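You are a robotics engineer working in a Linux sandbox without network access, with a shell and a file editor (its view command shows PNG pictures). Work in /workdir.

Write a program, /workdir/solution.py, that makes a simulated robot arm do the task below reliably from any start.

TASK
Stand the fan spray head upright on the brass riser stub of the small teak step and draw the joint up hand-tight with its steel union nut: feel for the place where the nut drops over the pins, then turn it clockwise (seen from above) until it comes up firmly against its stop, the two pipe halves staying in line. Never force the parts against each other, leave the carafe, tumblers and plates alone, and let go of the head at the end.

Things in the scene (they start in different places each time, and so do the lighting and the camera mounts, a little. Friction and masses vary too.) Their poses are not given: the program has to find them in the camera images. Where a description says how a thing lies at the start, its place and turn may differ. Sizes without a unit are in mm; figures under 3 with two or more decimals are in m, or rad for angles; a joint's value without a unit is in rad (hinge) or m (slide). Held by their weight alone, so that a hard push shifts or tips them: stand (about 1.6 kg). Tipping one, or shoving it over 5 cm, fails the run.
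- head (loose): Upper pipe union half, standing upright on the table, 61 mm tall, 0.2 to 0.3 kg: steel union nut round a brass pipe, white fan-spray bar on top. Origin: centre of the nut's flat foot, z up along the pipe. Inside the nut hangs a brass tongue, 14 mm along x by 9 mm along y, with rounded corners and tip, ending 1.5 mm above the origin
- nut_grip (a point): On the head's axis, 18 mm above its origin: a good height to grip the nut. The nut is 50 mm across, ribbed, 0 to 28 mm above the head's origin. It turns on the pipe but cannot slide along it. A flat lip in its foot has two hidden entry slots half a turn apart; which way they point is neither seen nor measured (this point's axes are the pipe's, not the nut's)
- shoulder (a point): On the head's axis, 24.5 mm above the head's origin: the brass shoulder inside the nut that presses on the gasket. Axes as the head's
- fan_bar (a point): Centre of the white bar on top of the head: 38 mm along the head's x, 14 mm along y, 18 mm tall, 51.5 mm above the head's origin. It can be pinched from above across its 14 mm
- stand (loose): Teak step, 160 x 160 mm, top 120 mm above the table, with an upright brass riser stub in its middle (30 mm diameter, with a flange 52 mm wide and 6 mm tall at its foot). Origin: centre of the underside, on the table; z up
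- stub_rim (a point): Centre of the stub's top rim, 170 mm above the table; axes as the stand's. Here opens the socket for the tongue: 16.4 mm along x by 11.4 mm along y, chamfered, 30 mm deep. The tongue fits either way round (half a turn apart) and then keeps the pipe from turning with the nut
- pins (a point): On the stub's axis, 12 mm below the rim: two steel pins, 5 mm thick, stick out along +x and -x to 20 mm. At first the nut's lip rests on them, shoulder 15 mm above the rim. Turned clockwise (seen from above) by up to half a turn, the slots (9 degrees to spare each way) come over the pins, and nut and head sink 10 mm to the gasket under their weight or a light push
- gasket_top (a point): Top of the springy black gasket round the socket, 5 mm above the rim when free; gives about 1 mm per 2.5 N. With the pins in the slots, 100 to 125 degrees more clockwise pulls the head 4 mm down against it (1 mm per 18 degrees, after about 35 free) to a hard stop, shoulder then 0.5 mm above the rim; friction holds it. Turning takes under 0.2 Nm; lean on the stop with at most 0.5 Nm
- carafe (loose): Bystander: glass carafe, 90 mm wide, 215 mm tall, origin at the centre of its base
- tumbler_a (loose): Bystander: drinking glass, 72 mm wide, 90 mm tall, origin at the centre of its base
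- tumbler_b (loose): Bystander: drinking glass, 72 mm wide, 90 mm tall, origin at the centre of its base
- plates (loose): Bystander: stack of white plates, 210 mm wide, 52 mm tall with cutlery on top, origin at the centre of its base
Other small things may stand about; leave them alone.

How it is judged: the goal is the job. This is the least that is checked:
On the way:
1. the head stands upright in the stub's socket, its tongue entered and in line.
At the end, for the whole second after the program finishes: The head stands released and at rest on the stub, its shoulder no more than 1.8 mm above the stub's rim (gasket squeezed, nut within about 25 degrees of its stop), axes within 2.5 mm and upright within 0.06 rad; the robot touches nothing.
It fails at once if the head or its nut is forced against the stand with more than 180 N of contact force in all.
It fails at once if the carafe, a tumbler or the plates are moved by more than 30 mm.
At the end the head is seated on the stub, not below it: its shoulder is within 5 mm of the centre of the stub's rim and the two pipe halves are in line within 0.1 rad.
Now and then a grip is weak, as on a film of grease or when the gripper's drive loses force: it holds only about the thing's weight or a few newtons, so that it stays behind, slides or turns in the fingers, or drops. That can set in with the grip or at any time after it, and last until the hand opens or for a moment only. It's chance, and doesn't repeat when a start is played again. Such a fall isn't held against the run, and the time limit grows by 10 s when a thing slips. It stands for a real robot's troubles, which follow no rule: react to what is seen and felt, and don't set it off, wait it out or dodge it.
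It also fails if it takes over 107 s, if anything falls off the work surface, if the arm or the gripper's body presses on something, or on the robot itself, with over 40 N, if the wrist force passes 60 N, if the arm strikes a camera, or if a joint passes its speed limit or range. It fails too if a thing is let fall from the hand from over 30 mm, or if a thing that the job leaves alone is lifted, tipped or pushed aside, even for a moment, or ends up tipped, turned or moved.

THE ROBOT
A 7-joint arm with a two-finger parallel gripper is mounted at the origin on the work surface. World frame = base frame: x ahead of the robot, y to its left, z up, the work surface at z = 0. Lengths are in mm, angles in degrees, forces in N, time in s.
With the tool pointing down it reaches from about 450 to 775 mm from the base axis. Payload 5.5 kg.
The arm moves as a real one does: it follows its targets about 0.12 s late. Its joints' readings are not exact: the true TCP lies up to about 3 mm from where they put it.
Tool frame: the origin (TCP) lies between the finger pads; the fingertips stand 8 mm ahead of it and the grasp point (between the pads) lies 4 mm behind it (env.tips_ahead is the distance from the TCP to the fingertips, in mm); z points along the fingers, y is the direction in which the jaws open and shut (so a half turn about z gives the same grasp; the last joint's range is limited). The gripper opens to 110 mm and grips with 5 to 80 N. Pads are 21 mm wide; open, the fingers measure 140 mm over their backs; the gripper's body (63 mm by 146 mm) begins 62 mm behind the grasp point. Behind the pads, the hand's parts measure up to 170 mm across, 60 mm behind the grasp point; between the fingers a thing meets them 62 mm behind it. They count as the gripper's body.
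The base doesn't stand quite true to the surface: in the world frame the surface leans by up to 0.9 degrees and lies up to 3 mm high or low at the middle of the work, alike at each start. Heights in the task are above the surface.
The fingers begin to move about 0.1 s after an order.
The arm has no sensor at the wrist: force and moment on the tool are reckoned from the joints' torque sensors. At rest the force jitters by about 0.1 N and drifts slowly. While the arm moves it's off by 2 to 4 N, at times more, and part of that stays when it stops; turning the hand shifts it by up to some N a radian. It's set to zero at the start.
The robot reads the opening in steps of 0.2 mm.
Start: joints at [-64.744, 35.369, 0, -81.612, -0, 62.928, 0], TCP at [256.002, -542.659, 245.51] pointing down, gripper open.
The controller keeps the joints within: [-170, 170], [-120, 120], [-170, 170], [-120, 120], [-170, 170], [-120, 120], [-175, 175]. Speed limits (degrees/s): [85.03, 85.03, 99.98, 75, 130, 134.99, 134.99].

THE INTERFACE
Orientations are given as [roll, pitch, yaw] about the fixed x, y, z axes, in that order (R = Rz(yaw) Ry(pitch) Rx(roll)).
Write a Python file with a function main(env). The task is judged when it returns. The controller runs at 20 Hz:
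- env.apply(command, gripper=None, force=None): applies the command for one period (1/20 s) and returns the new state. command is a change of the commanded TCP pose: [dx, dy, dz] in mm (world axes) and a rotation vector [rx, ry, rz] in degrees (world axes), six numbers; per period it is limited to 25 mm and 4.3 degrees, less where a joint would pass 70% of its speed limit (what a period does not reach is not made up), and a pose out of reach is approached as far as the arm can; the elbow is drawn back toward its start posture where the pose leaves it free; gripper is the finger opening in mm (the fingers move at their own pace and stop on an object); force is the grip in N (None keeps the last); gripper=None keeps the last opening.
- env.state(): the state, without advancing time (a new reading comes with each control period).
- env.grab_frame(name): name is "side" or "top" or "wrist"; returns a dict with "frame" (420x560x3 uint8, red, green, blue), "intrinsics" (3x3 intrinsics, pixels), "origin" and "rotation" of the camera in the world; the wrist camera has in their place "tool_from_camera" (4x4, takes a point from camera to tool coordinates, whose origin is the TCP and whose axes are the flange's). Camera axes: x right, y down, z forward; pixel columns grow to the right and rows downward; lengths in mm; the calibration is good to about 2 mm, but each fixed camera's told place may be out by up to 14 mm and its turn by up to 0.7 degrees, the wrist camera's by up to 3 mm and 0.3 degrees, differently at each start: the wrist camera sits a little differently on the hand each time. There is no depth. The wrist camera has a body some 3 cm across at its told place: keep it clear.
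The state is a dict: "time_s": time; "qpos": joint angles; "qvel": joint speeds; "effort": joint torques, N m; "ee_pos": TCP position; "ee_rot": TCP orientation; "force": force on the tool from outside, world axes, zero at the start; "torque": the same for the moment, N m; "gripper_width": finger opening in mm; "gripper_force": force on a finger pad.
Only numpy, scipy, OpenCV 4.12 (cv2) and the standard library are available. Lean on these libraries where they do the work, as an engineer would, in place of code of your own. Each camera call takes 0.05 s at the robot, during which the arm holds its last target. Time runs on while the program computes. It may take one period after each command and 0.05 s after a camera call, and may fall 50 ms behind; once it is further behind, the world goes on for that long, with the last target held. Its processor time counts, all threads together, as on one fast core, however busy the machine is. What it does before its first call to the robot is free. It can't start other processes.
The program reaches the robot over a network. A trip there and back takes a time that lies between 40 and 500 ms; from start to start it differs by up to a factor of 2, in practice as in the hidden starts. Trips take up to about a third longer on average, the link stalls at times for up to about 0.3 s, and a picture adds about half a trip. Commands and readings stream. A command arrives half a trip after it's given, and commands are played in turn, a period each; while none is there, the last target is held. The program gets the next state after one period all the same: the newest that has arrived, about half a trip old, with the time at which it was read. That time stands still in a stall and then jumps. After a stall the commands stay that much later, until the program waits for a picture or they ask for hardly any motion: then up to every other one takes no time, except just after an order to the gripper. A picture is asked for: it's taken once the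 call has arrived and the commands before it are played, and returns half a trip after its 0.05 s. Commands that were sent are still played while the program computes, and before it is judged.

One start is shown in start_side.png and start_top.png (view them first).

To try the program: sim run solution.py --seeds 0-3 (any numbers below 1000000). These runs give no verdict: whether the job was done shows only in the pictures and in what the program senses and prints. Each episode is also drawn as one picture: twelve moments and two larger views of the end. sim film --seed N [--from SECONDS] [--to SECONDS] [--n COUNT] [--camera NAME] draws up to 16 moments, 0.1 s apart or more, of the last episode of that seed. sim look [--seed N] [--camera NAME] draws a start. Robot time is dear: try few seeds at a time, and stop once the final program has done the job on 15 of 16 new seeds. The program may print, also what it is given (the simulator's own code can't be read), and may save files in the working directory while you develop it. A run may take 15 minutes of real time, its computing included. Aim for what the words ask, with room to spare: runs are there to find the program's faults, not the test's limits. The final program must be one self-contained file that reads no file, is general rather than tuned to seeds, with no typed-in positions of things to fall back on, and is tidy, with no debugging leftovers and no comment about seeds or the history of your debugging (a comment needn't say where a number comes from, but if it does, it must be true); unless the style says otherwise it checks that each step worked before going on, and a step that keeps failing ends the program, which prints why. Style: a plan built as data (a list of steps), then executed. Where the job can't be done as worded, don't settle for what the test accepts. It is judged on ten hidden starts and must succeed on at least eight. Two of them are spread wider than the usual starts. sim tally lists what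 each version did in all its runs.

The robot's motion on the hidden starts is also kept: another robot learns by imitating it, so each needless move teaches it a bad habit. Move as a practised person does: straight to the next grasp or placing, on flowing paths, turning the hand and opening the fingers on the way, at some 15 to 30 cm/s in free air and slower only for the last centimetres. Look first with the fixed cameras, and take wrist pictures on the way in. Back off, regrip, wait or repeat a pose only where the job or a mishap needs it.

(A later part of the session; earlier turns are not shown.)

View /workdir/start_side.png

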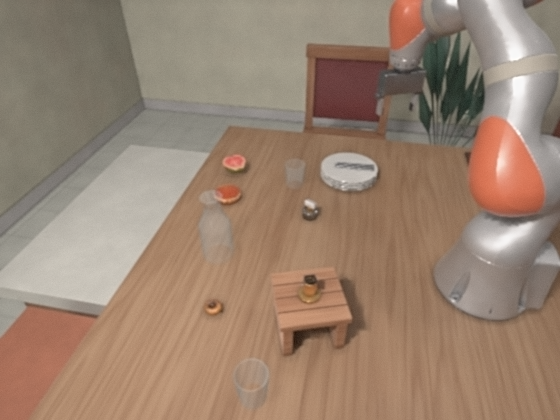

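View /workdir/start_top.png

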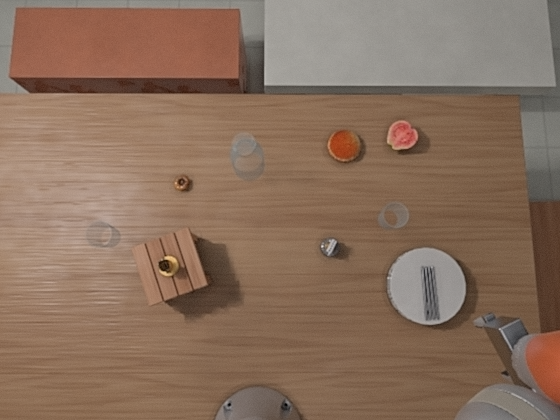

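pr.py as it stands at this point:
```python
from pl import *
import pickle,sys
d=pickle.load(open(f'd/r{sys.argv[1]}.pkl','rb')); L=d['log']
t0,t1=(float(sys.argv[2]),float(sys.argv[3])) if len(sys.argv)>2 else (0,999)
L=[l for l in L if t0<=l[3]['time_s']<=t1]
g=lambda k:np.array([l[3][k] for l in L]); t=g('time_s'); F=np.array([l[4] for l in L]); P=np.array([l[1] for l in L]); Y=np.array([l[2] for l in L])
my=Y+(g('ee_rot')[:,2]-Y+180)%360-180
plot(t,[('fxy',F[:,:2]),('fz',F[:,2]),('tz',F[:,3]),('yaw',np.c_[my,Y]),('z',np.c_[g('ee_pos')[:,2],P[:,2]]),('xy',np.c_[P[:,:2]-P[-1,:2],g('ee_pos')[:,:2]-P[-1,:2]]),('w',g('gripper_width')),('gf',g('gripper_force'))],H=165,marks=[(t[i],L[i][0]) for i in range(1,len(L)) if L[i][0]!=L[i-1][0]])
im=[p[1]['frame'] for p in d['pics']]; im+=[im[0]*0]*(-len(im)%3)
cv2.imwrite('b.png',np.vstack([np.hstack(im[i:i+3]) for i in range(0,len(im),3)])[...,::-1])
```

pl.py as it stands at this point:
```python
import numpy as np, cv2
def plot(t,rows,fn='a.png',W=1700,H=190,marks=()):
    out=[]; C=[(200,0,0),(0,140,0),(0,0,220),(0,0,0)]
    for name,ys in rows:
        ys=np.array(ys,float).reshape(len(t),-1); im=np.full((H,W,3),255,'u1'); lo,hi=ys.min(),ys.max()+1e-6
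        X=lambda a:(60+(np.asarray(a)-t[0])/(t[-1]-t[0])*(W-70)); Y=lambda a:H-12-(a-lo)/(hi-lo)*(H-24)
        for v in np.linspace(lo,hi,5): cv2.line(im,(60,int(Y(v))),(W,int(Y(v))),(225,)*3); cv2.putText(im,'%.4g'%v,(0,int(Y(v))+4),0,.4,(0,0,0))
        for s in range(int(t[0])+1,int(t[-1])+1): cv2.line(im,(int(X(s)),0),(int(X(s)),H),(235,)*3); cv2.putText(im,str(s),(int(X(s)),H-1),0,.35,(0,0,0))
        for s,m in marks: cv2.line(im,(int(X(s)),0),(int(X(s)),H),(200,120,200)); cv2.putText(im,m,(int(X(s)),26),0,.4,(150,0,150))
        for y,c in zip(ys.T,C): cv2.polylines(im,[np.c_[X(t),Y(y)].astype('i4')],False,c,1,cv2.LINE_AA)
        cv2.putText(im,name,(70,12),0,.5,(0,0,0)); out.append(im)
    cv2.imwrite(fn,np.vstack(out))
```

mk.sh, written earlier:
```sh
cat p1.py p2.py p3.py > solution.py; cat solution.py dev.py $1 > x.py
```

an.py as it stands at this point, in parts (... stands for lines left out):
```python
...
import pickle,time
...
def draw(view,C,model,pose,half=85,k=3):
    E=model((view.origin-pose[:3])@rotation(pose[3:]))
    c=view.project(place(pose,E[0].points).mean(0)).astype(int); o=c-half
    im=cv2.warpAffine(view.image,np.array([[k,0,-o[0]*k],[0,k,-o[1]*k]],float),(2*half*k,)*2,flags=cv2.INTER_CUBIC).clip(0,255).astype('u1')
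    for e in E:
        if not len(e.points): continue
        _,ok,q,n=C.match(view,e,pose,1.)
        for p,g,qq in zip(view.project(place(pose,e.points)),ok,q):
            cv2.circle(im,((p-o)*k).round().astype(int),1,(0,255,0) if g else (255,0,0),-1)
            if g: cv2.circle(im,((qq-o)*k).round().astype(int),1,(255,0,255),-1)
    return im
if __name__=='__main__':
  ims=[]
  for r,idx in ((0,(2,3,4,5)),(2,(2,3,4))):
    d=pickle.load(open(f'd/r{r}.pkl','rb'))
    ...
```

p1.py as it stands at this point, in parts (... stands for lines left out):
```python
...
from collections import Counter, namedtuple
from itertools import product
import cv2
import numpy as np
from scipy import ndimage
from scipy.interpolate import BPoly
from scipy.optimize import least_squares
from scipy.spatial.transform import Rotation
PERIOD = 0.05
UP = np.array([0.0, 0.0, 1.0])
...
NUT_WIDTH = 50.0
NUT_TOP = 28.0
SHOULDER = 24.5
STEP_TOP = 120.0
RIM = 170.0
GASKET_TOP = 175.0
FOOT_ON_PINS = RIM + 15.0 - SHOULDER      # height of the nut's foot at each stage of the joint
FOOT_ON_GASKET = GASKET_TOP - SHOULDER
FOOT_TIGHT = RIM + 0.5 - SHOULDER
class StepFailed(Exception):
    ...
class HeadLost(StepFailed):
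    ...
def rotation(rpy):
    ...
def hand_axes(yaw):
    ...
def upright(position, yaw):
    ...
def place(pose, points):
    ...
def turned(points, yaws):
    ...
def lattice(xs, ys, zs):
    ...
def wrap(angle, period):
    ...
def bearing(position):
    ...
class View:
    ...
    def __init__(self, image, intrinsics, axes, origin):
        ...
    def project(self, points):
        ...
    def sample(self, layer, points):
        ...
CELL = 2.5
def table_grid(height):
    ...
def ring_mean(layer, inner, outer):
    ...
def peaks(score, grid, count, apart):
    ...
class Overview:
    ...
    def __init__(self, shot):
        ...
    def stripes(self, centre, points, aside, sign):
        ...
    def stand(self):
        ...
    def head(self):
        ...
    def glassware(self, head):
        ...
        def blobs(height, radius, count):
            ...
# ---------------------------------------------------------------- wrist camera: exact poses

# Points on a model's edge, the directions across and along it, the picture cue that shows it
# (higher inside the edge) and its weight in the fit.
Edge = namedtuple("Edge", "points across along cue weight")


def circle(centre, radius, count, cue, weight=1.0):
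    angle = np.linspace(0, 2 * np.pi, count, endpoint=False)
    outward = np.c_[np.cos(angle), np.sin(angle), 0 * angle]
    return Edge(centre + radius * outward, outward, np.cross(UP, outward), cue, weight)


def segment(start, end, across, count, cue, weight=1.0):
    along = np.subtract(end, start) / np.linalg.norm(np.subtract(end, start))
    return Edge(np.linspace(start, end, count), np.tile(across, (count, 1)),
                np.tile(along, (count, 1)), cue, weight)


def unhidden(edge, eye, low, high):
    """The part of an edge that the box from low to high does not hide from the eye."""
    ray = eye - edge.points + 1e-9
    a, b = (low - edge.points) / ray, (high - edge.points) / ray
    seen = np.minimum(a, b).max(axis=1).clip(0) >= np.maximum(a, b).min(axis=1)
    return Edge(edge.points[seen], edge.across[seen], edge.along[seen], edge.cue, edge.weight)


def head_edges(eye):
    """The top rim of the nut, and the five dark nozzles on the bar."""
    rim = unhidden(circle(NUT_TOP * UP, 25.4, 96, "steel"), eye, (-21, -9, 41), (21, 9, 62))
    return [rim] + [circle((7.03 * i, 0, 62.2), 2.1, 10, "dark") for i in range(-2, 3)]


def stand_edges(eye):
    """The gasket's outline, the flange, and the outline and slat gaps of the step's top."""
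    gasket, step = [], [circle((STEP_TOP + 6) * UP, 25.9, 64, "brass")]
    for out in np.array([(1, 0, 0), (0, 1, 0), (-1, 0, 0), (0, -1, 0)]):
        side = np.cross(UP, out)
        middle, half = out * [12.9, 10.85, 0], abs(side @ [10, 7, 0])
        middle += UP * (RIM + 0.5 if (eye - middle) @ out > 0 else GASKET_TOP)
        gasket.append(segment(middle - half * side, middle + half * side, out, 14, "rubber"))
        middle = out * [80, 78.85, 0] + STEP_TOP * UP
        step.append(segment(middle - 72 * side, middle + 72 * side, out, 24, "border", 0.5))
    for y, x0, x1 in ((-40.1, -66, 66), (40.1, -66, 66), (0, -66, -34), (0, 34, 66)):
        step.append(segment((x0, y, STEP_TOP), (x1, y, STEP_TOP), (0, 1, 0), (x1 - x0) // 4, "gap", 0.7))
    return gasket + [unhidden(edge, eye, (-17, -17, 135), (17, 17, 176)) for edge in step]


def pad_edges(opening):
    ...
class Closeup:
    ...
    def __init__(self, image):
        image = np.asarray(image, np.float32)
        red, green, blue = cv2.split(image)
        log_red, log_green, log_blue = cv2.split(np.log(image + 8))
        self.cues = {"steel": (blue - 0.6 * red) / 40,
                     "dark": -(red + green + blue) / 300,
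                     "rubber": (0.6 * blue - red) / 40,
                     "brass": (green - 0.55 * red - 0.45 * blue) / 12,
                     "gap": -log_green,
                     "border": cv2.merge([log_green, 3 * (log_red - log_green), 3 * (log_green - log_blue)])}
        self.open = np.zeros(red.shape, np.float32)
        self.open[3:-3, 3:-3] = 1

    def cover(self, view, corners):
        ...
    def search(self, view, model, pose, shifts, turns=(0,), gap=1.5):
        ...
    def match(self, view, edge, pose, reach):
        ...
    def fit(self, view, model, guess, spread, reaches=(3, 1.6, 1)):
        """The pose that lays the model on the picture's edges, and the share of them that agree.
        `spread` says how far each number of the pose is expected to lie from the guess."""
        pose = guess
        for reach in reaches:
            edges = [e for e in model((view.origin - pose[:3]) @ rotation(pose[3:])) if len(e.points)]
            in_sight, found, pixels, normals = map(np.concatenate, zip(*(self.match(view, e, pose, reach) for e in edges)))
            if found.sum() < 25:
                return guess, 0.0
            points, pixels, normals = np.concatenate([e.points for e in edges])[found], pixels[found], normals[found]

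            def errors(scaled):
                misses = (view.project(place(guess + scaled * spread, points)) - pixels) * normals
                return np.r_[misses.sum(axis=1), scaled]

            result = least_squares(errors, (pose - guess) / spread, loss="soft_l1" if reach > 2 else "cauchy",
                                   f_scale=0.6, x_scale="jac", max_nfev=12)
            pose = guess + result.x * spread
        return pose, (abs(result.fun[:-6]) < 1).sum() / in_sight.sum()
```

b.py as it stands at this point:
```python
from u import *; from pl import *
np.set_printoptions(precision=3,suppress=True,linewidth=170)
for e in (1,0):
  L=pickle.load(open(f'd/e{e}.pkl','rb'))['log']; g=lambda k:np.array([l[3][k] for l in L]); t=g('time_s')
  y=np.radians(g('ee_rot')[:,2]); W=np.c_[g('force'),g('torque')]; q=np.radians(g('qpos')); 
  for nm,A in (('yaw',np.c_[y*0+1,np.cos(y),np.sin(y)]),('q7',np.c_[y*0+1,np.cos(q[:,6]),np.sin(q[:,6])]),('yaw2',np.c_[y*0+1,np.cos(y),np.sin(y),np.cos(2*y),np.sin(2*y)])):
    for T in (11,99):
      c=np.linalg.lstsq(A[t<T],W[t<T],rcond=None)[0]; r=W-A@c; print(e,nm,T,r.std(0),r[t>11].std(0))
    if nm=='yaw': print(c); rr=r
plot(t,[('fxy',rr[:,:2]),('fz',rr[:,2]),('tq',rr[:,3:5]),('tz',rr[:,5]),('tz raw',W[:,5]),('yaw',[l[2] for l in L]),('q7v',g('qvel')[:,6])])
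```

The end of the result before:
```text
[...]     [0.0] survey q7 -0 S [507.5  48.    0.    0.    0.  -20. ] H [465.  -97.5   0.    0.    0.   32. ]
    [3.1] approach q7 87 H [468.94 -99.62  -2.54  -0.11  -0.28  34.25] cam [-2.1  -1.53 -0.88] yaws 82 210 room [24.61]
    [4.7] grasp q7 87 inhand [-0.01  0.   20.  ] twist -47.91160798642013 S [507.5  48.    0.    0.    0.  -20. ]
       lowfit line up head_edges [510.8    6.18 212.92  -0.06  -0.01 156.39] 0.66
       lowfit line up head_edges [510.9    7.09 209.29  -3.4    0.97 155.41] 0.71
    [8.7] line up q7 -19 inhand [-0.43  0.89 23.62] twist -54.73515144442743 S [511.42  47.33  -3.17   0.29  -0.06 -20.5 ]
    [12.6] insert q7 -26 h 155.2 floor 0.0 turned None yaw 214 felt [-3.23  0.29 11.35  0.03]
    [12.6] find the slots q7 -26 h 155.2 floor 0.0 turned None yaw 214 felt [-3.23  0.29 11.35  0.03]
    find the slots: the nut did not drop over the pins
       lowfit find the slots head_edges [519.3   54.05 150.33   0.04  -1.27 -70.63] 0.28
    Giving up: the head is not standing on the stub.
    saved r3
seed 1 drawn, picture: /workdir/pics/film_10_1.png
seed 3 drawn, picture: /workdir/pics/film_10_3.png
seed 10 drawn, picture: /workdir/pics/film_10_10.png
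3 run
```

```bash
cd /workdir; python3 pr.py 5 8 99; mv a.png c.png; python3 pr.py 3 4 99
```

View /workdir/b.png

View /workdir/a.png

View /workdir/c.png

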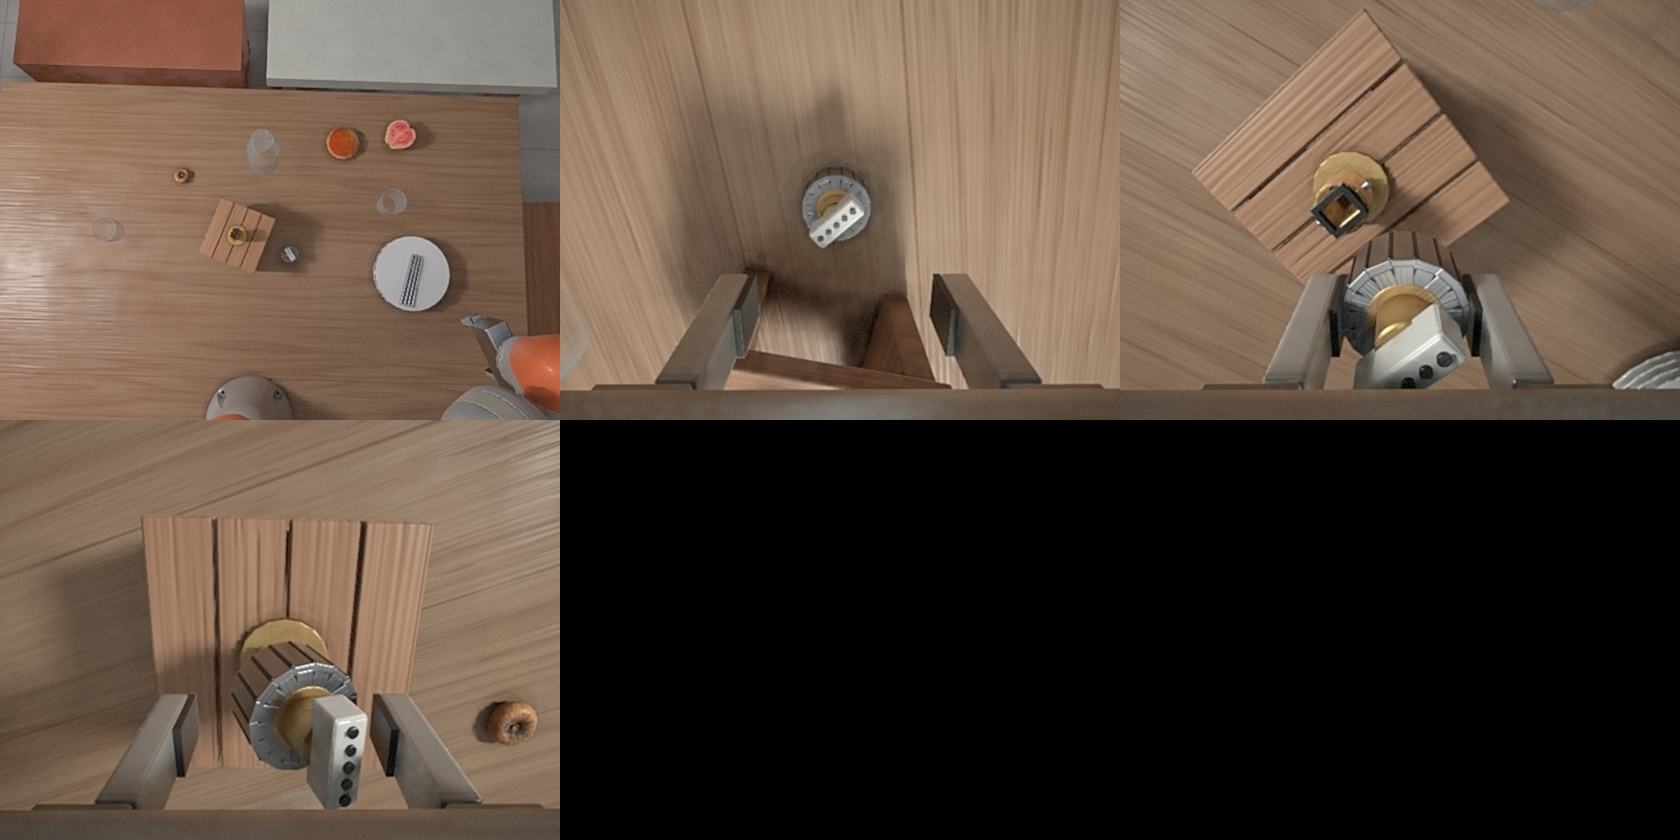

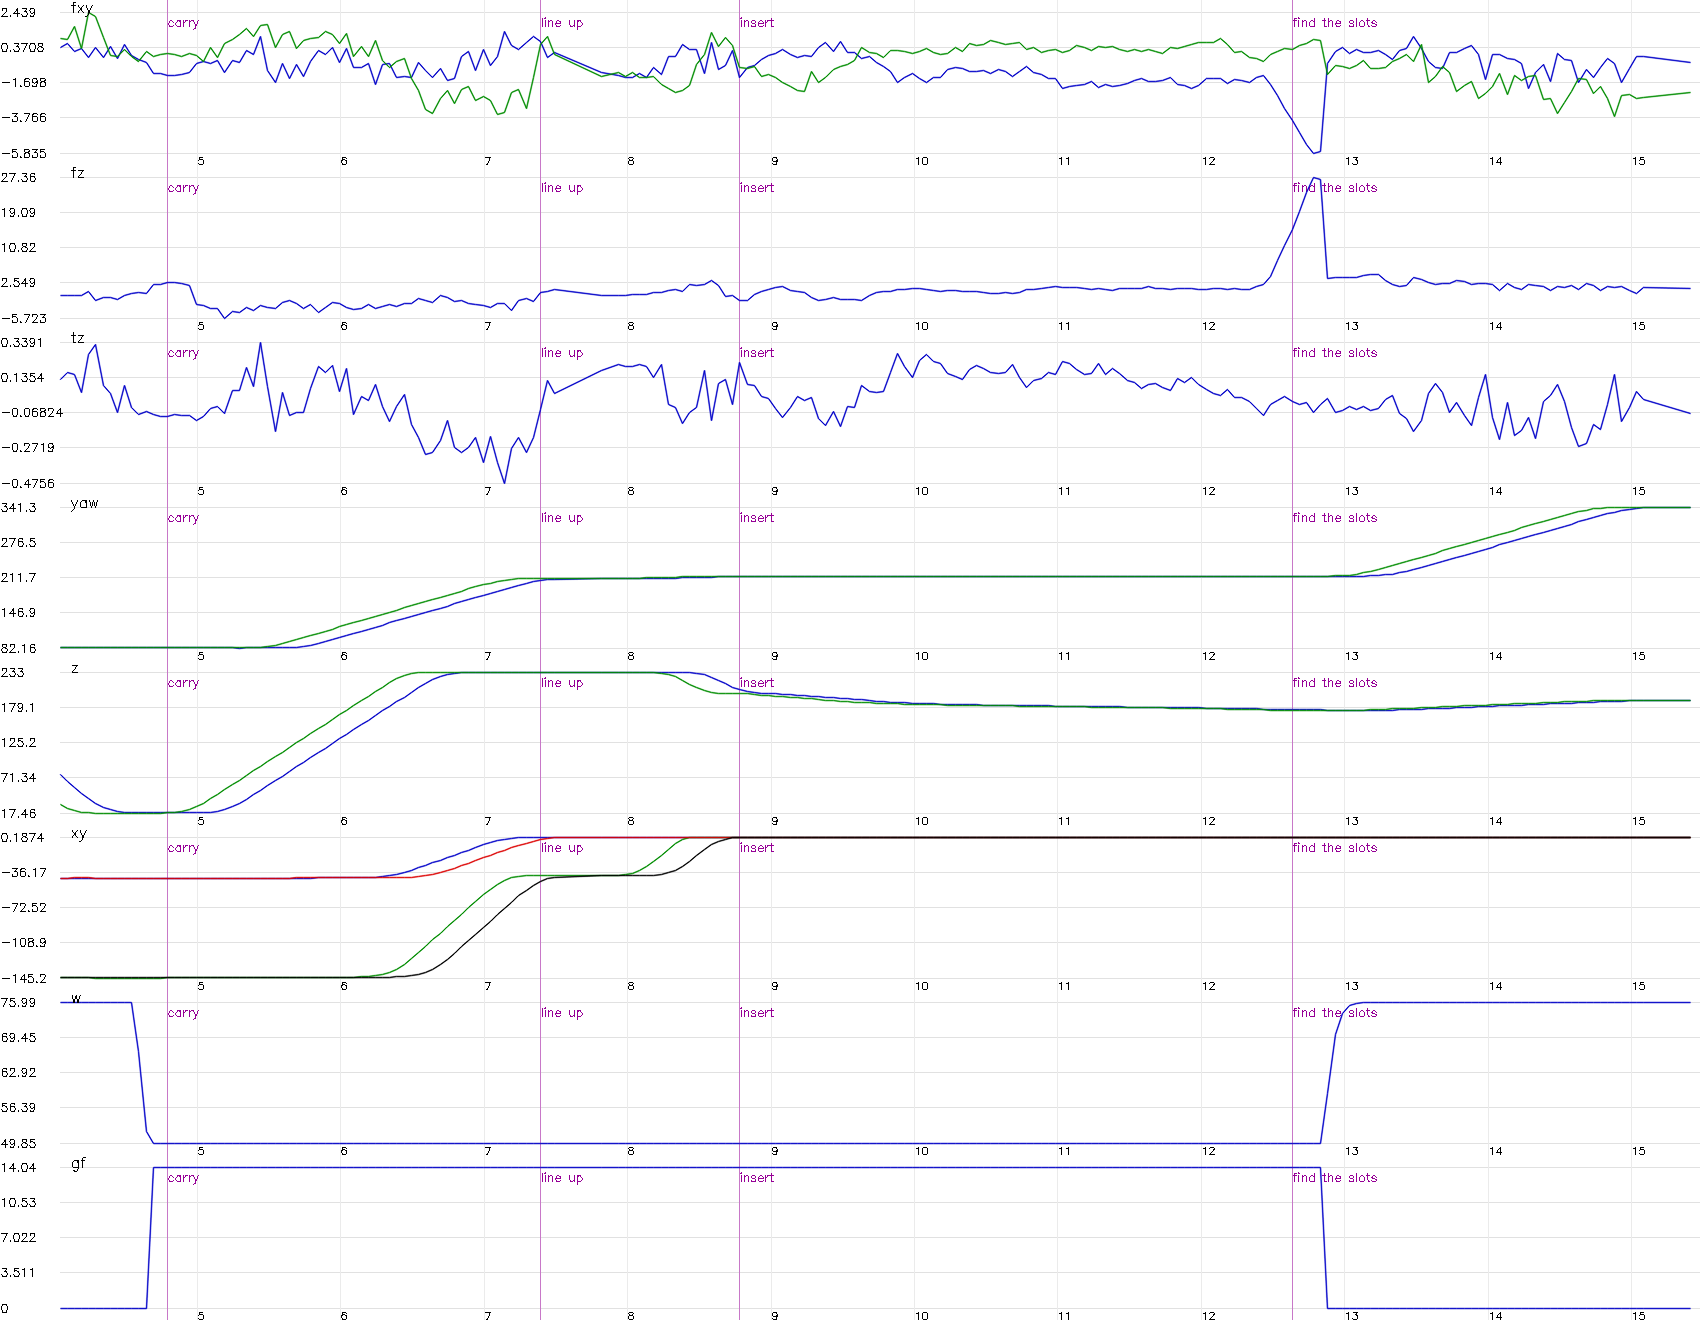

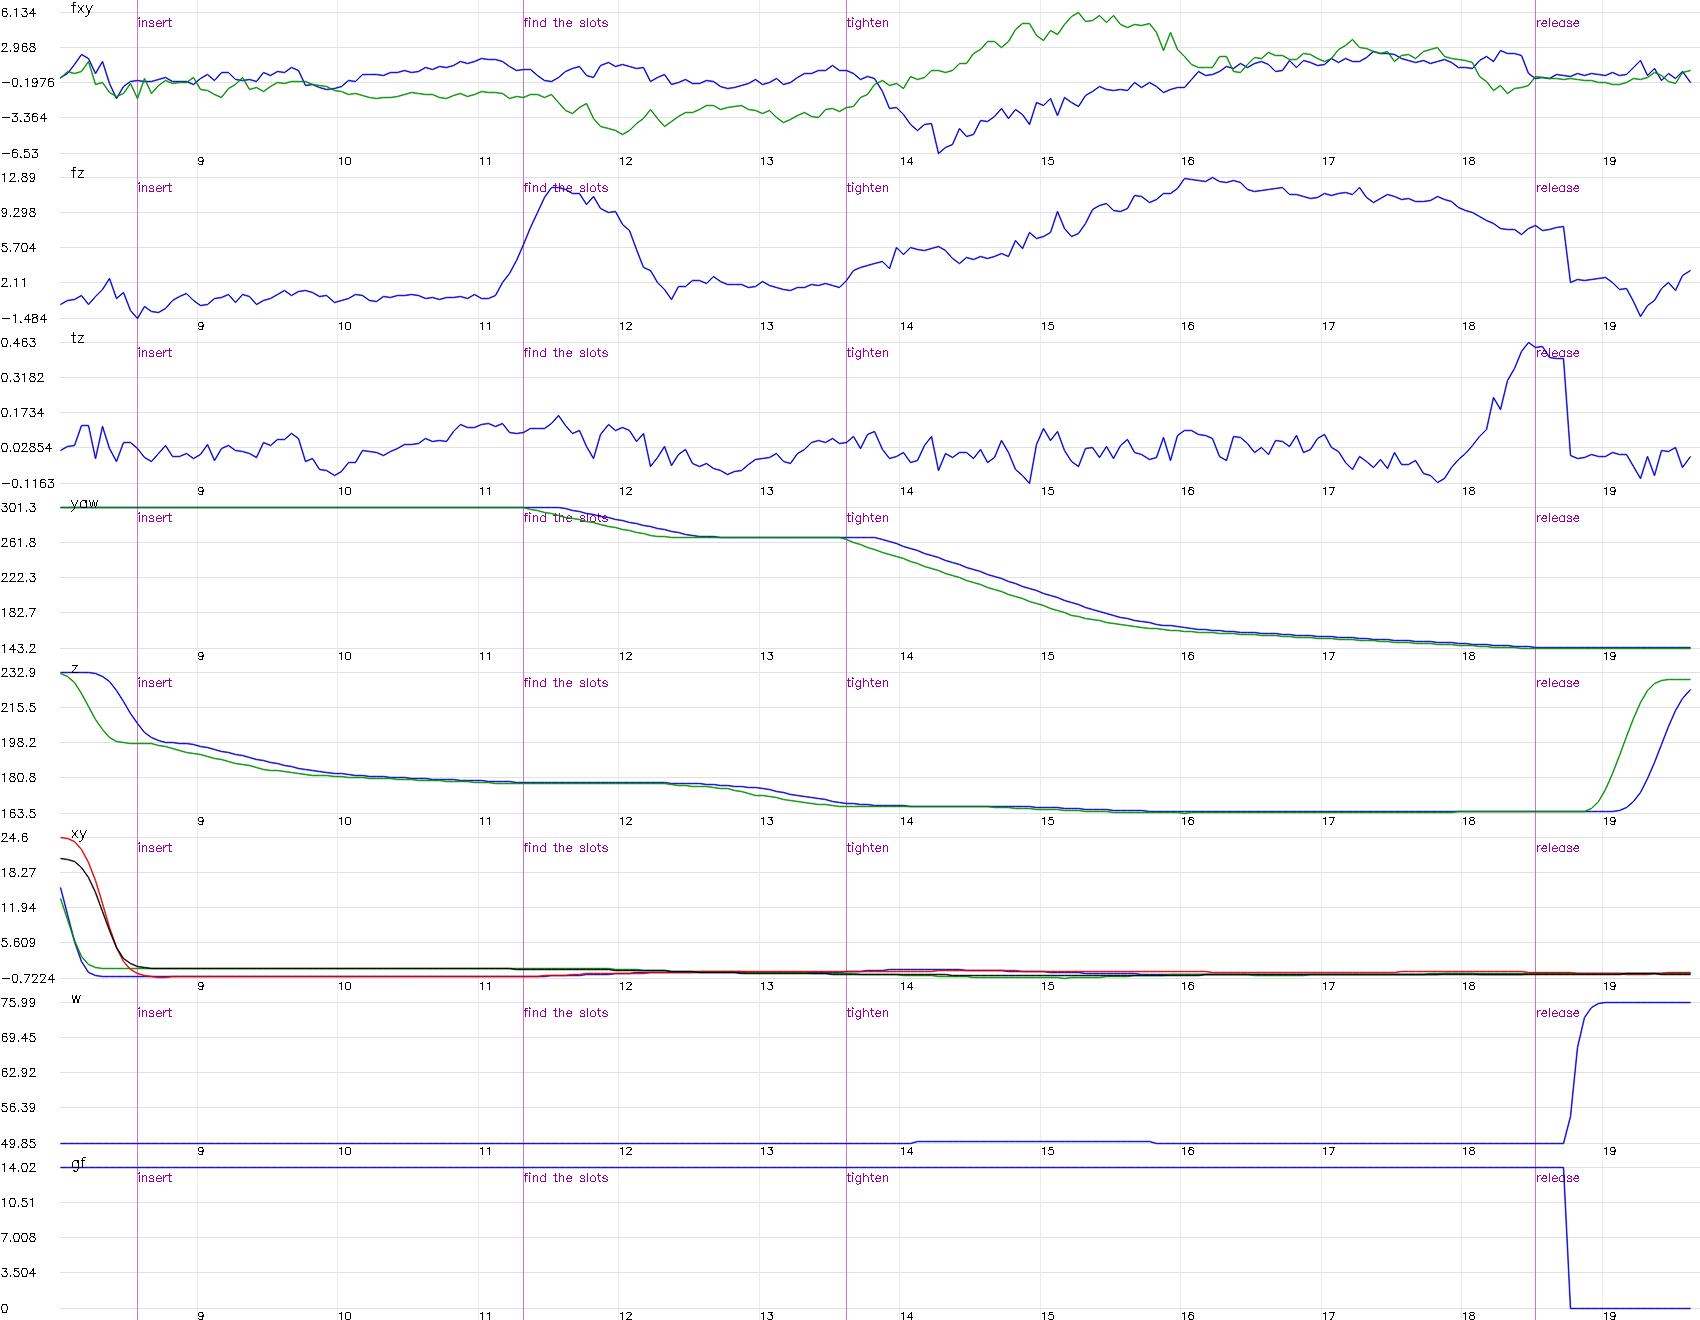

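```bash
cd /workdir; cat > b.py <<'E'
from pl import *; import pickle
np.set_printoptions(precision=3,suppress=True,linewidth=170)
rows=[]
for e in (2,3,4,5):
  L=pickle.load(open(f'd/r{e}.pkl','rb'))['log']; g=lambda k:np.array([l[3][k] for l in L]); t=g('time_s')
  y=np.radians(g('ee_rot')[:,2]); W=np.c_[g('force'),g('torque')]; A=np.c_[y*0+1,np.cos(y),np.sin(y)]
  fr=(t<8.5)
  c=np.linalg.lstsq(A[fr],W[fr],rcond=None)[0]; r=W-A@c; print(e,'std',r[fr].std(0)); 
  for cols in ([0,1],[3,4],[0,1,2,3,4]):
    k=np.linalg.lstsq(r[fr][:,cols],r[fr][:,5],rcond=None)[0]; print('  ',cols,k,(r[fr][:,5]-r[fr][:,cols]@k).std())
  k=np.linalg.lstsq(r[fr][:,:3],r[fr][:,3:],rcond=None)[0]; print(k.T,(r[fr][:,3:]-r[fr][:,:3]@k).std(0)); print('bias',c.T[[0,1,5]].ravel())
  if e in(3,5):
    k=np.linalg.lstsq(r[fr][:,3:5],r[fr][:,5],rcond=None)[0]
    rows.append((t,[('tz, tz-k*txy',np.c_[r[:,5],r[:,5]-r[:,3:5]@k]),('e7',g('effort')[:,6]),('q7v',g('qvel')[:,6]),('txy',r[:,3:5])]))
plot(*rows[0],fn='a.png'); plot(*rows[1],fn='b.png'); cv2.imwrite('a.png',np.vstack([cv2.imread('a.png'),cv2.imread('b.png')]))
E
python3 b.py
```

View /workdir/a.png

```text
2 std [0.708 0.894 1.496 0.129 0.116 0.03 ]
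   [0, 1] [-0.008  0.015] 0.02608980273330457
   [3, 4] [0.122 0.049] 0.024657149639020867
   [0, 1, 2, 3, 4] [ 0.009 -0.011  0.001  0.192  0.104] 0.024311014826280532
[[-0.004  0.132  0.005]
 [-0.157 -0.002 -0.   ]
 [-0.008  0.015  0.002]] [0.047 0.036 0.026]
bias [-2.203  5.765  4.059 -7.177 -4.127  5.316 -0.304  0.031  0.373]
3 std [0.718 0.926 1.683 0.109 0.104 0.129]
   [0, 1] [0.037 0.072] 0.10073445331320216
   [3, 4] [-0.745  0.387] 0.10102834230549186
   [0, 1, 2, 3, 4] [ 0.018  0.064 -0.001 -0.588  0.363] 0.07869439934033125
[[ 0.002 -0.034 -0.016]
 [ 0.062 -0.037 -0.031]
 [ 0.039  0.071 -0.002]] [0.102 0.086 0.101]
bias [ 1.177  1.526 -1.507 -0.628  2.416  1.172  0.026  0.271  0.003]
4 std [0.814 0.953 1.744 0.079 0.065 0.029]
   [0, 1] [ 0.018 -0.005] 0.024058149191665296
   [3, 4] [-0.032 -0.144] 0.026975833752812595
   [0, 1, 2, 3, 4] [ 0.035  0.005 -0.004 -0.148  0.288] 0.022551119985686645
[[-0.003  0.077 -0.005]
 [-0.062  0.007  0.008]
 [ 0.018 -0.004 -0.001]] [0.028 0.033 0.024]
bias [-1.526  0.204  0.91  -1.909 -0.535  0.235 -0.044 -0.103  0.027]
5 std [0.815 0.895 1.481 0.083 0.05  0.055]
   [0, 1] [ 0.041 -0.017] 0.04366581250145825
   [3, 4] [-0.176 -0.347] 0.05195985220445558
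   [0, 1, 2, 3, 4] [ 0.048 -0.021 -0.002  0.067  0.207] 0.043149998010918046
[[-0.009  0.06  -0.022]
 [-0.035  0.001  0.017]
 [ 0.041 -0.017  0.   ]] [0.052 0.033 0.044]
bias [-2.691 -4.754  0.777  4.325 -1.104 -5.564 -0.178  0.312  0.328]
```

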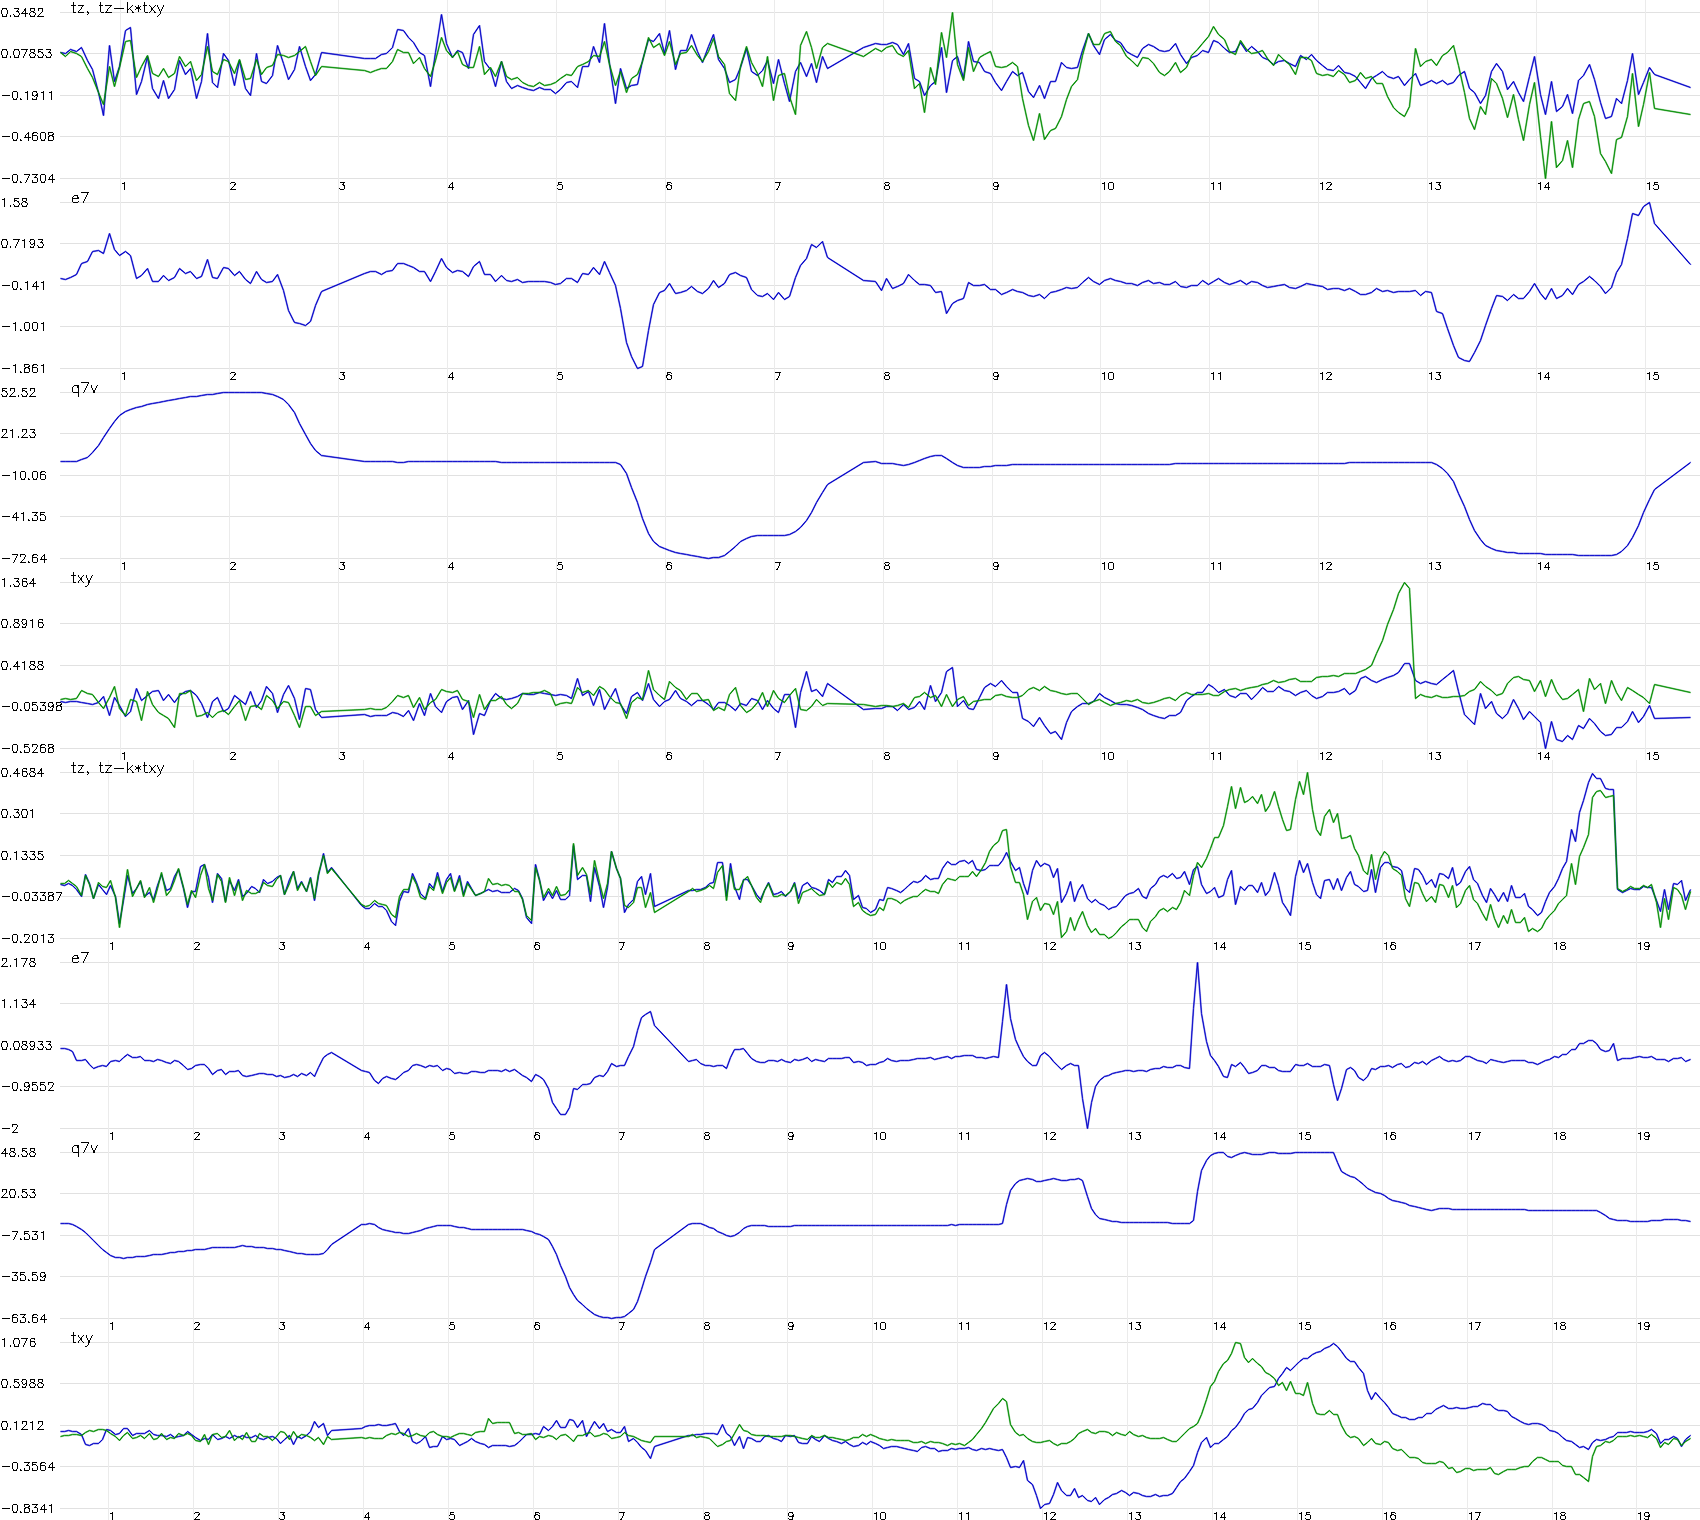

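```bash
cd /workdir; cat > b.py <<'E'
from pl import *; import pickle
np.set_printoptions(precision=3,suppress=True,linewidth=170)
for e,T in ((3,12.3),(5,11),(4,11),(2,12.5)):
  L=pickle.load(open(f'd/r{e}.pkl','rb'))['log']; g=lambda k:np.array([l[3][k] for l in L]); t=g('time_s')
  y=np.radians(g('ee_rot')[:,2]); W=np.c_[g('force'),g('torque')]; A=np.c_[y*0+1,np.cos(y),np.sin(y)]; q=g('qpos')
  fr=(t<T)|((t>13)&(e==3)); r=(W-A@np.linalg.lstsq(A[fr],W[fr],rcond=None)[0])[fr,5]; q=q[fr]
  for j in (6,0,2,4):
    best=[]
    for k in np.arange(2,330,.25):
      B=np.c_[np.cos(np.radians(k*q[:,j])),np.sin(np.radians(k*q[:,j]))]; best.append((round((r-B@np.linalg.lstsq(B,r,rcond=None)[0]).std(),3),k))
    print(e,j,r.std().round(3),np.array(sorted(best)[:2]).ravel())
  v=abs(g('qvel'))[fr]; d=abs(np.diff(r)); 
  for lo,hi in ((0,.5),(.5,2),(2,5),(5,15),(15,40),(40,99)):
    m=(v[1:,6]>=lo)&(v[1:,6]<hi); m2=(v[1:].max(1)>=lo)&(v[1:].max(1)<hi); print('   ',lo,hi,m.sum(),np.sqrt((d[m]**2).mean()).round(3) if m.any() else '',m2.sum(),np.sqrt((d[m2]**2).mean()).round(3) if m2.any() else '')
E
python3 b.py
```

```text
3 6 0.122 [ 0.117 54.5    0.117 54.75 ]
3 0 0.122 [ 0.114 24.5    0.114 24.75 ]
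3 2 0.122 [ 0.116 16.75   0.116 17.   ]
3 4 0.122 [ 0.117 24.5    0.117 24.75 ]
    0 0.5 52 0.115 17 0.021
    0.5 2 52 0.052 12 0.064
    2 5 43 0.103 60 0.051
    5 15 6 0.095 40 0.112
    15 40 21 0.149 45 0.155
    40 99 92 0.142 92 0.142
5 6 0.053 [ 0.05 53.25  0.05 53.5 ]
5 0 0.053 [ 0.05 66.25  0.05 66.5 ]
5 2 0.053 [ 0.051 24.25   0.051 24.5  ]
5 4 0.053 [  0.05 151.     0.05 151.25]
    0 0.5 10 0.021 9 0.022
    0.5 2 59 0.038 21 0.038
    2 5 28 0.039 41 0.03
    5 15 24 0.081 28 0.052
    15 40 59 0.061 81 0.067
    40 99 18 0.095 18 0.095
4 6 0.027 [ 0.025 39.5    0.025 39.75 ]
4 0 0.027 [ 0.025 35.75   0.025 36.   ]
4 2 0.027 [ 0.025 10.25   0.025 10.5  ]
4 4 0.027 [ 0.025 33.5    0.025 33.75 ]
    0 0.5 41 0.014 12 0.008
    0.5 2 31 0.017 27 0.009
    2 5 17 0.035 27 0.016
    5 15 31 0.033 22 0.031
    15 40 65 0.042 97 0.04
    40 99 16 0.034 16 0.034
2 6 0.03 [  0.028 142.5     0.028 142.75 ]
2 0 0.03 [ 0.028 35.75   0.028 36.   ]
2 2 0.03 [ 0.029 23.     0.029 23.25 ]
2 4 0.03 [  0.028 134.      0.028 134.25 ]
    0 0.5 66 0.018 33 0.011
    0.5 2 19 0.029 35 0.021
    2 5 54 0.022 15 0.015
    5 15 11 0.037 41 0.026
    15 40 14 0.054 40 0.041
    40 99 71 0.039 71 0.039
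```

```bash
cd /workdir; cat > an2.py <<'E'
exec(open('solution.py').read()); from an import draw
import pickle,sys
np.set_printoptions(precision=2,suppress=True,linewidth=170)
def load(r):
    d=pickle.load(open(f'd/r{r}.pkl','rb')); pics=[p for p in d['pics'] if p[0]=='wrist']
    class Env:
        def state(s): return pics[s.i][2]
        def apply(s,*a,**k): return pics[s.i][2]
        def grab_frame(s,n): return pics[s.i][1]
    e=Env(); e.i=0; a=Arm(e); a.look(calibrate=True); return e,a,pics
if __name__=='__main__':
  ims=[]
  for r,tw in ((2,-308.9),(3,-54),(4,-288.5),(5,-275.4)):
    e,a,pics=load(r); e.i=1; v,C=a.look(); g=upright(a.position-20*UP,a.yaw+tw)
    h,q=C.fit(v,head_edges,g,np.array([0.2, 0.5, 0.2, 0.3, 0.3, 3])); print(r,(h-g)[:3]@a.axes,(h-g)[3:],q); im=draw(v,C,head_edges,h,75,3)
    for R,z in ((14.5,28.5),(25.2,0)):
        c=v.project(place(h,head_edges((v.origin-h[:3])@rotation(h[3:]))[0].points).mean(0)).astype(int)-75
        for p in v.project(place(h,circle(z*UP,R,40,0).points)): cv2.circle(im,((p-c)*3).round().astype(int),1,(0,255,255),-1)
    ims.append(np.vstack([im,cv2.resize(cv2.cvtColor((C.cues['steel']*100+60).clip(0,255).astype('u1')[255:405,205:355],8),(450,450))]))
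  cv2.imwrite('a.png',np.hstack(ims)[...,::-1])
E
python3 an2.py
```

View /workdir/a.png

```text
2 [-0.51 -0.12  0.02] [-0.53  0.1   1.31] 0.711864406779661
3 [ 0.12  0.15 -0.01] [-0.04 -0.02  0.12] 0.660377358490566
4 [ 0.13 -0.01  0.03] [-0.83 -0.1   0.01] 0.7457627118644068
5 [1.21 0.26 0.01] [-1.59 -0.07 -0.03] 0.85
```

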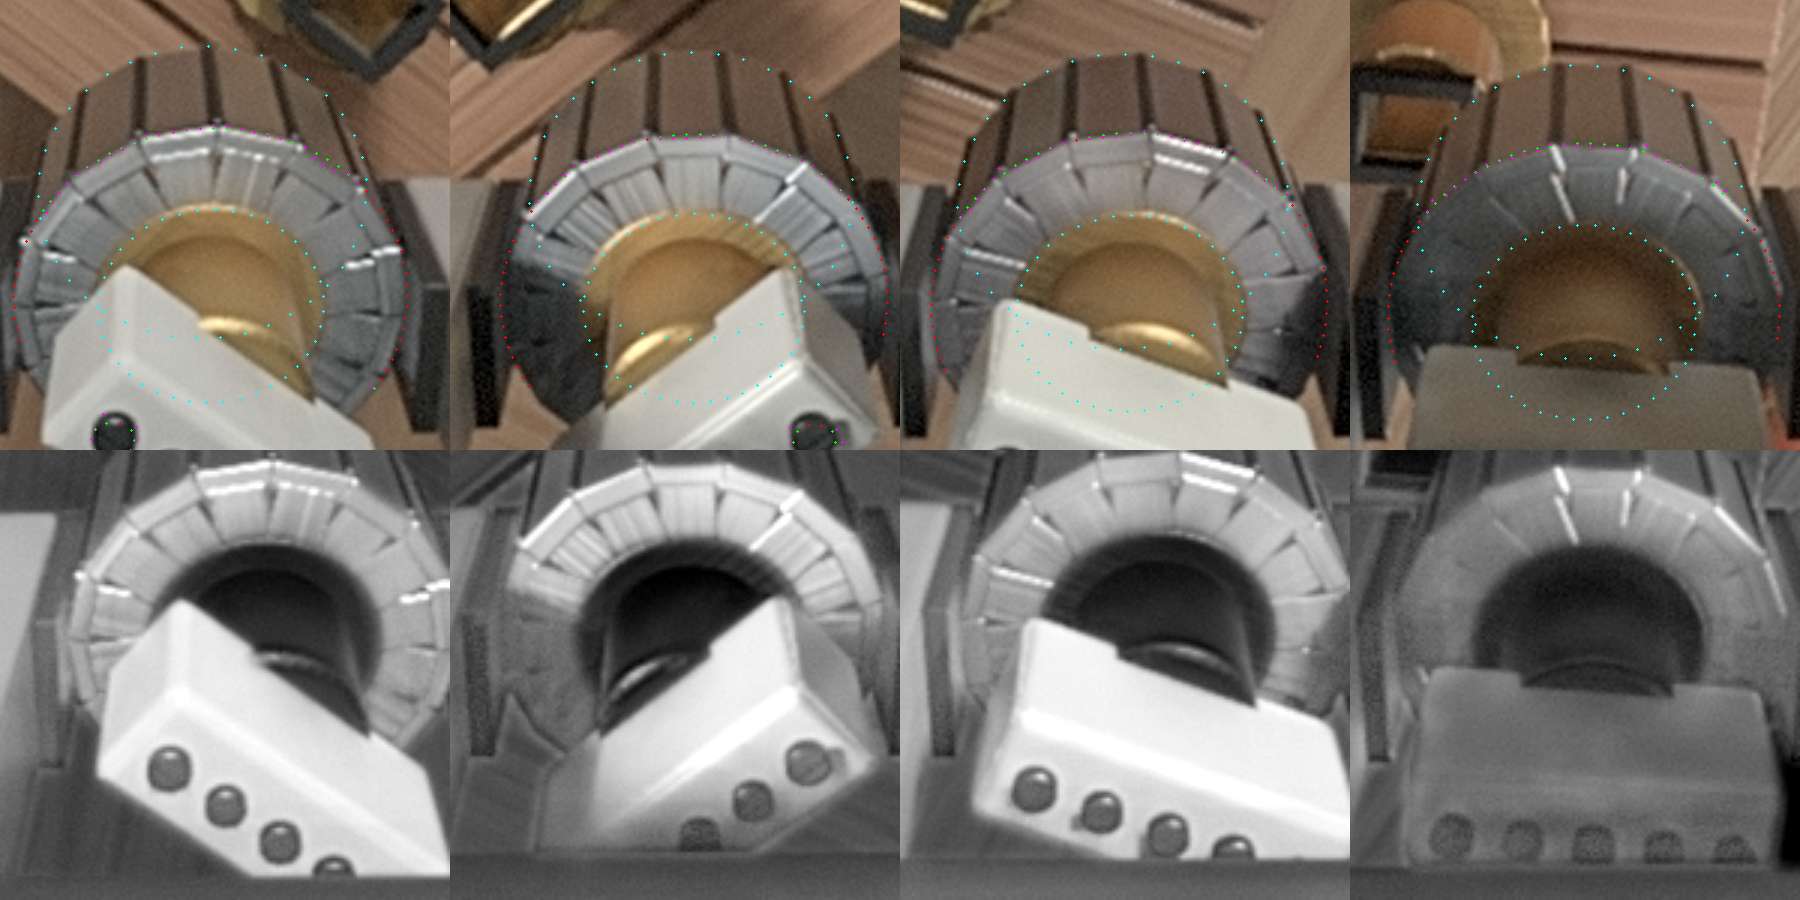

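```bash
cd /workdir; python3 - <<'E'
s=open('p1.py').read()
a=s.index("def head_edges");b=s.index("def stand_edges")
s=s[:a]+'''def head_edges(eye):
    """The top rim of the nut, the brass collar inside it, and the five dark nozzles on the bar."""
    rings = circle(NUT_TOP * UP, 25.3, 96, "steel"), circle((NUT_TOP + 0.5) * UP, 14.8, 56, "warm")
    sight = (eye - 62 * UP) / np.linalg.norm(eye - 62 * UP)
    return ([unhidden(ring, eye, (-21, -9, 41), (21, 9, 62)) for ring in rings]
            + [circle((7.03 * i, 0, 62.0), 2.0, 10, "dark", axis=sight) for i in range(-2, 3)])


'''+s[b:]
a=s.index("def circle");b=s.index("def segment")
s=s[:a]+'''def circle(centre, radius, count, cue, axis=UP):
    angle = np.linspace(0, 2 * np.pi, count, endpoint=False)
    outward = np.cross(np.c_[np.cos(angle), np.sin(angle), 0 * angle], axis)
    outward /= np.linalg.norm(outward, axis=1, keepdims=True)
    return Edge(centre + radius * outward, outward, np.cross(axis, outward), cue, 1.0)


'''+s[b:]
s=s.replace('''                     "rubber": (0.6 * blue - red) / 40,\n''','''                     "warm": (0.9 * red - blue) / 30,\n                     "rubber": (0.6 * blue - red) / 40,\n''')
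s=s.replace("abs(result.fun[:-6]) < 1)","abs(result.fun[:-6]) < 1.3)")
open('p1.py','w').write(s)
E
sh mk.sh; cat > an3.py <<'E'
from an2 import *
def resid(v,C,h):
    E=head_edges((v.origin-h[:3])@rotation(h[3:])); o=[]
    for ed in E:
        _,ok,px,n=C.match(v,ed,h,1.); p0=v.project(place(h,ed.points)); d=((px-p0)*n).sum(1)/((v.project(place(h,ed.points+ed.across))-p0)*n).sum(1); o.append(d[ok])
    return np.array([np.median(o[0]),np.median(o[1]),np.median(np.concatenate(o[2:]))])
for e,off,H in (0,[2.1,-1.4,-1.25],[529.1,-215.5,-.8,0,0,14]),(1,[.1,-.48,2.0],[571,-64.5,-2.4,0,0,-8.7]):
  for tag,f,st in pickle.load(open(f'd/e{e}.pkl','rb'))['pics'][:4]:
    T=np.array(f['tool_from_camera']); R=rotation(st['ee_rot']); v=View(f['frame'],f['intrinsics'],R@T[:3,:3],st['ee_pos']+R@(T[:3,3]-off)); C=Closeup(f['frame'])
    h,q=C.fit(v,head_edges,np.array(H),LOOSE); print(e,h,round(q,2),resid(v,C,h))
for r,H in ((2,[529,-216,0,0,0,14]),(3,[469,-100,-2,0,0,34]),(4,[392,170,-6,0,0,0]),(5,[533,104,-5,0,0,-11])):
    e,a,pics=load(r); v,C=a.look(); h=locate_head(v,C,np.array(H,float),10); print(r,h,resid(v,C,h))
    tw={2:-308.9,3:-54,4:-288.5,5:-275.4}[r]; e.i=1; v,C=a.look(); g=upright(a.position-20*UP,a.yaw+tw)
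    for sp in ([.2,.2,.2,.3,.3,3],[.2,.2,5,3,3,10],[5,5,5,1,1,10]):
        h,q=C.fit(v,head_edges,g,np.array(sp)); print('     ',(h-g)[:3]@a.axes,(h-g)[3:],round(q,2),resid(v,C,h))
E
python3 an3.py
```

```text
0 [ 528.19 -215.21    0.44   -0.57    0.11   13.94] 1.0 [ 0.05 -0.11 -0.16]
0 [ 528.43 -215.41    0.93   -0.83   -0.02   13.75] 0.99 [ 0.04  0.03 -0.01]
0 [ 528.7  -215.62    0.75   -0.79   -0.16   13.88] 1.0 [ 0.03 -0.02 -0.03]
0 [ 528.54 -215.24    0.68   -0.7    -0.11   13.91] 1.0 [-0.03  0.04  0.09]
1 [570.86 -64.89  -2.88  -0.21  -0.1   -8.89] 0.99 [-0.04  0.07 -0.26]
1 [570.96 -64.6   -1.83  -0.3   -0.22  -8.66] 1.0 [0.01 0.02 0.01]
1 [570.92 -64.38  -1.51  -0.15  -0.15  -8.77] 0.99 [0.04 0.09 0.02]
1 [570.62 -64.47  -1.58  -0.36  -0.09  -8.64] 0.96 [-0.02  0.21  0.11]
2 [ 528.87 -215.71    0.57   -0.8    -0.13   13.86] [ 0.03  0.   -0.07]
      [-0.58 -0.12  0.02] [-0.57 -0.04  0.54] 0.95 [-0.08  0.01  0.09]
      [-0.49 -0.11 -0.1 ] [-0.75 -0.16  0.76] 0.95 [-0.06  0.04  0.09]
      [-0.57 -0.18  0.15] [-0.46 -0.04  0.6 ] 0.95 [-0.06  0.    0.1 ]
3 [ 468.95 -100.16   -1.25   -0.23   -0.28   34.36] [-0.04  0.45  0.  ]
      [-0.17  0.26 -0.03] [-0.24 -0.04  1.4 ] 0.84 [-0.06  0.09  0.03]
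      [-0.93  0.8   0.63] [-2.12  0.44  5.56] 0.92 [-0.02  0.05  0.07]
      [-0.99  0.79  0.43] [-2.05  0.4   5.67] 0.92 [-0.04  0.02  0.09]
4 [391.68 170.67  -5.11  -0.57  -0.14  -0.34] [ 0.06  0.02 -0.11]
      [-0.41 -0.24  0.01] [-0.1  -0.08 -3.36] 0.94 [-0.06  0.04  0.09]
      [-0.22 -0.13 -0.87] [-1.03 -0.36 -2.95] 0.96 [-0.11  0.05  0.07]
      [-0.33 -0.28 -0.32] [-0.41 -0.28 -3.17] 0.94 [-0.08  0.02  0.09]
5 [532.62 104.04  -3.88  -0.43  -0.75 -11.46] [ 0.07 -0.   -0.04]
      [-0.11 -0.03 -0.04] [ 0.09 -0.12 -0.17] 0.95 [-0.08  0.14  0.01]
      [-0.26 -0.16 -0.34] [ 0.03 -0.26 -0.03] 0.94 [-0.14  0.11  0.04]
      [-0.33 -0.21 -0.36] [ 0.11 -0.31  0.02] 0.94 [-0.16  0.09  0.05]
```

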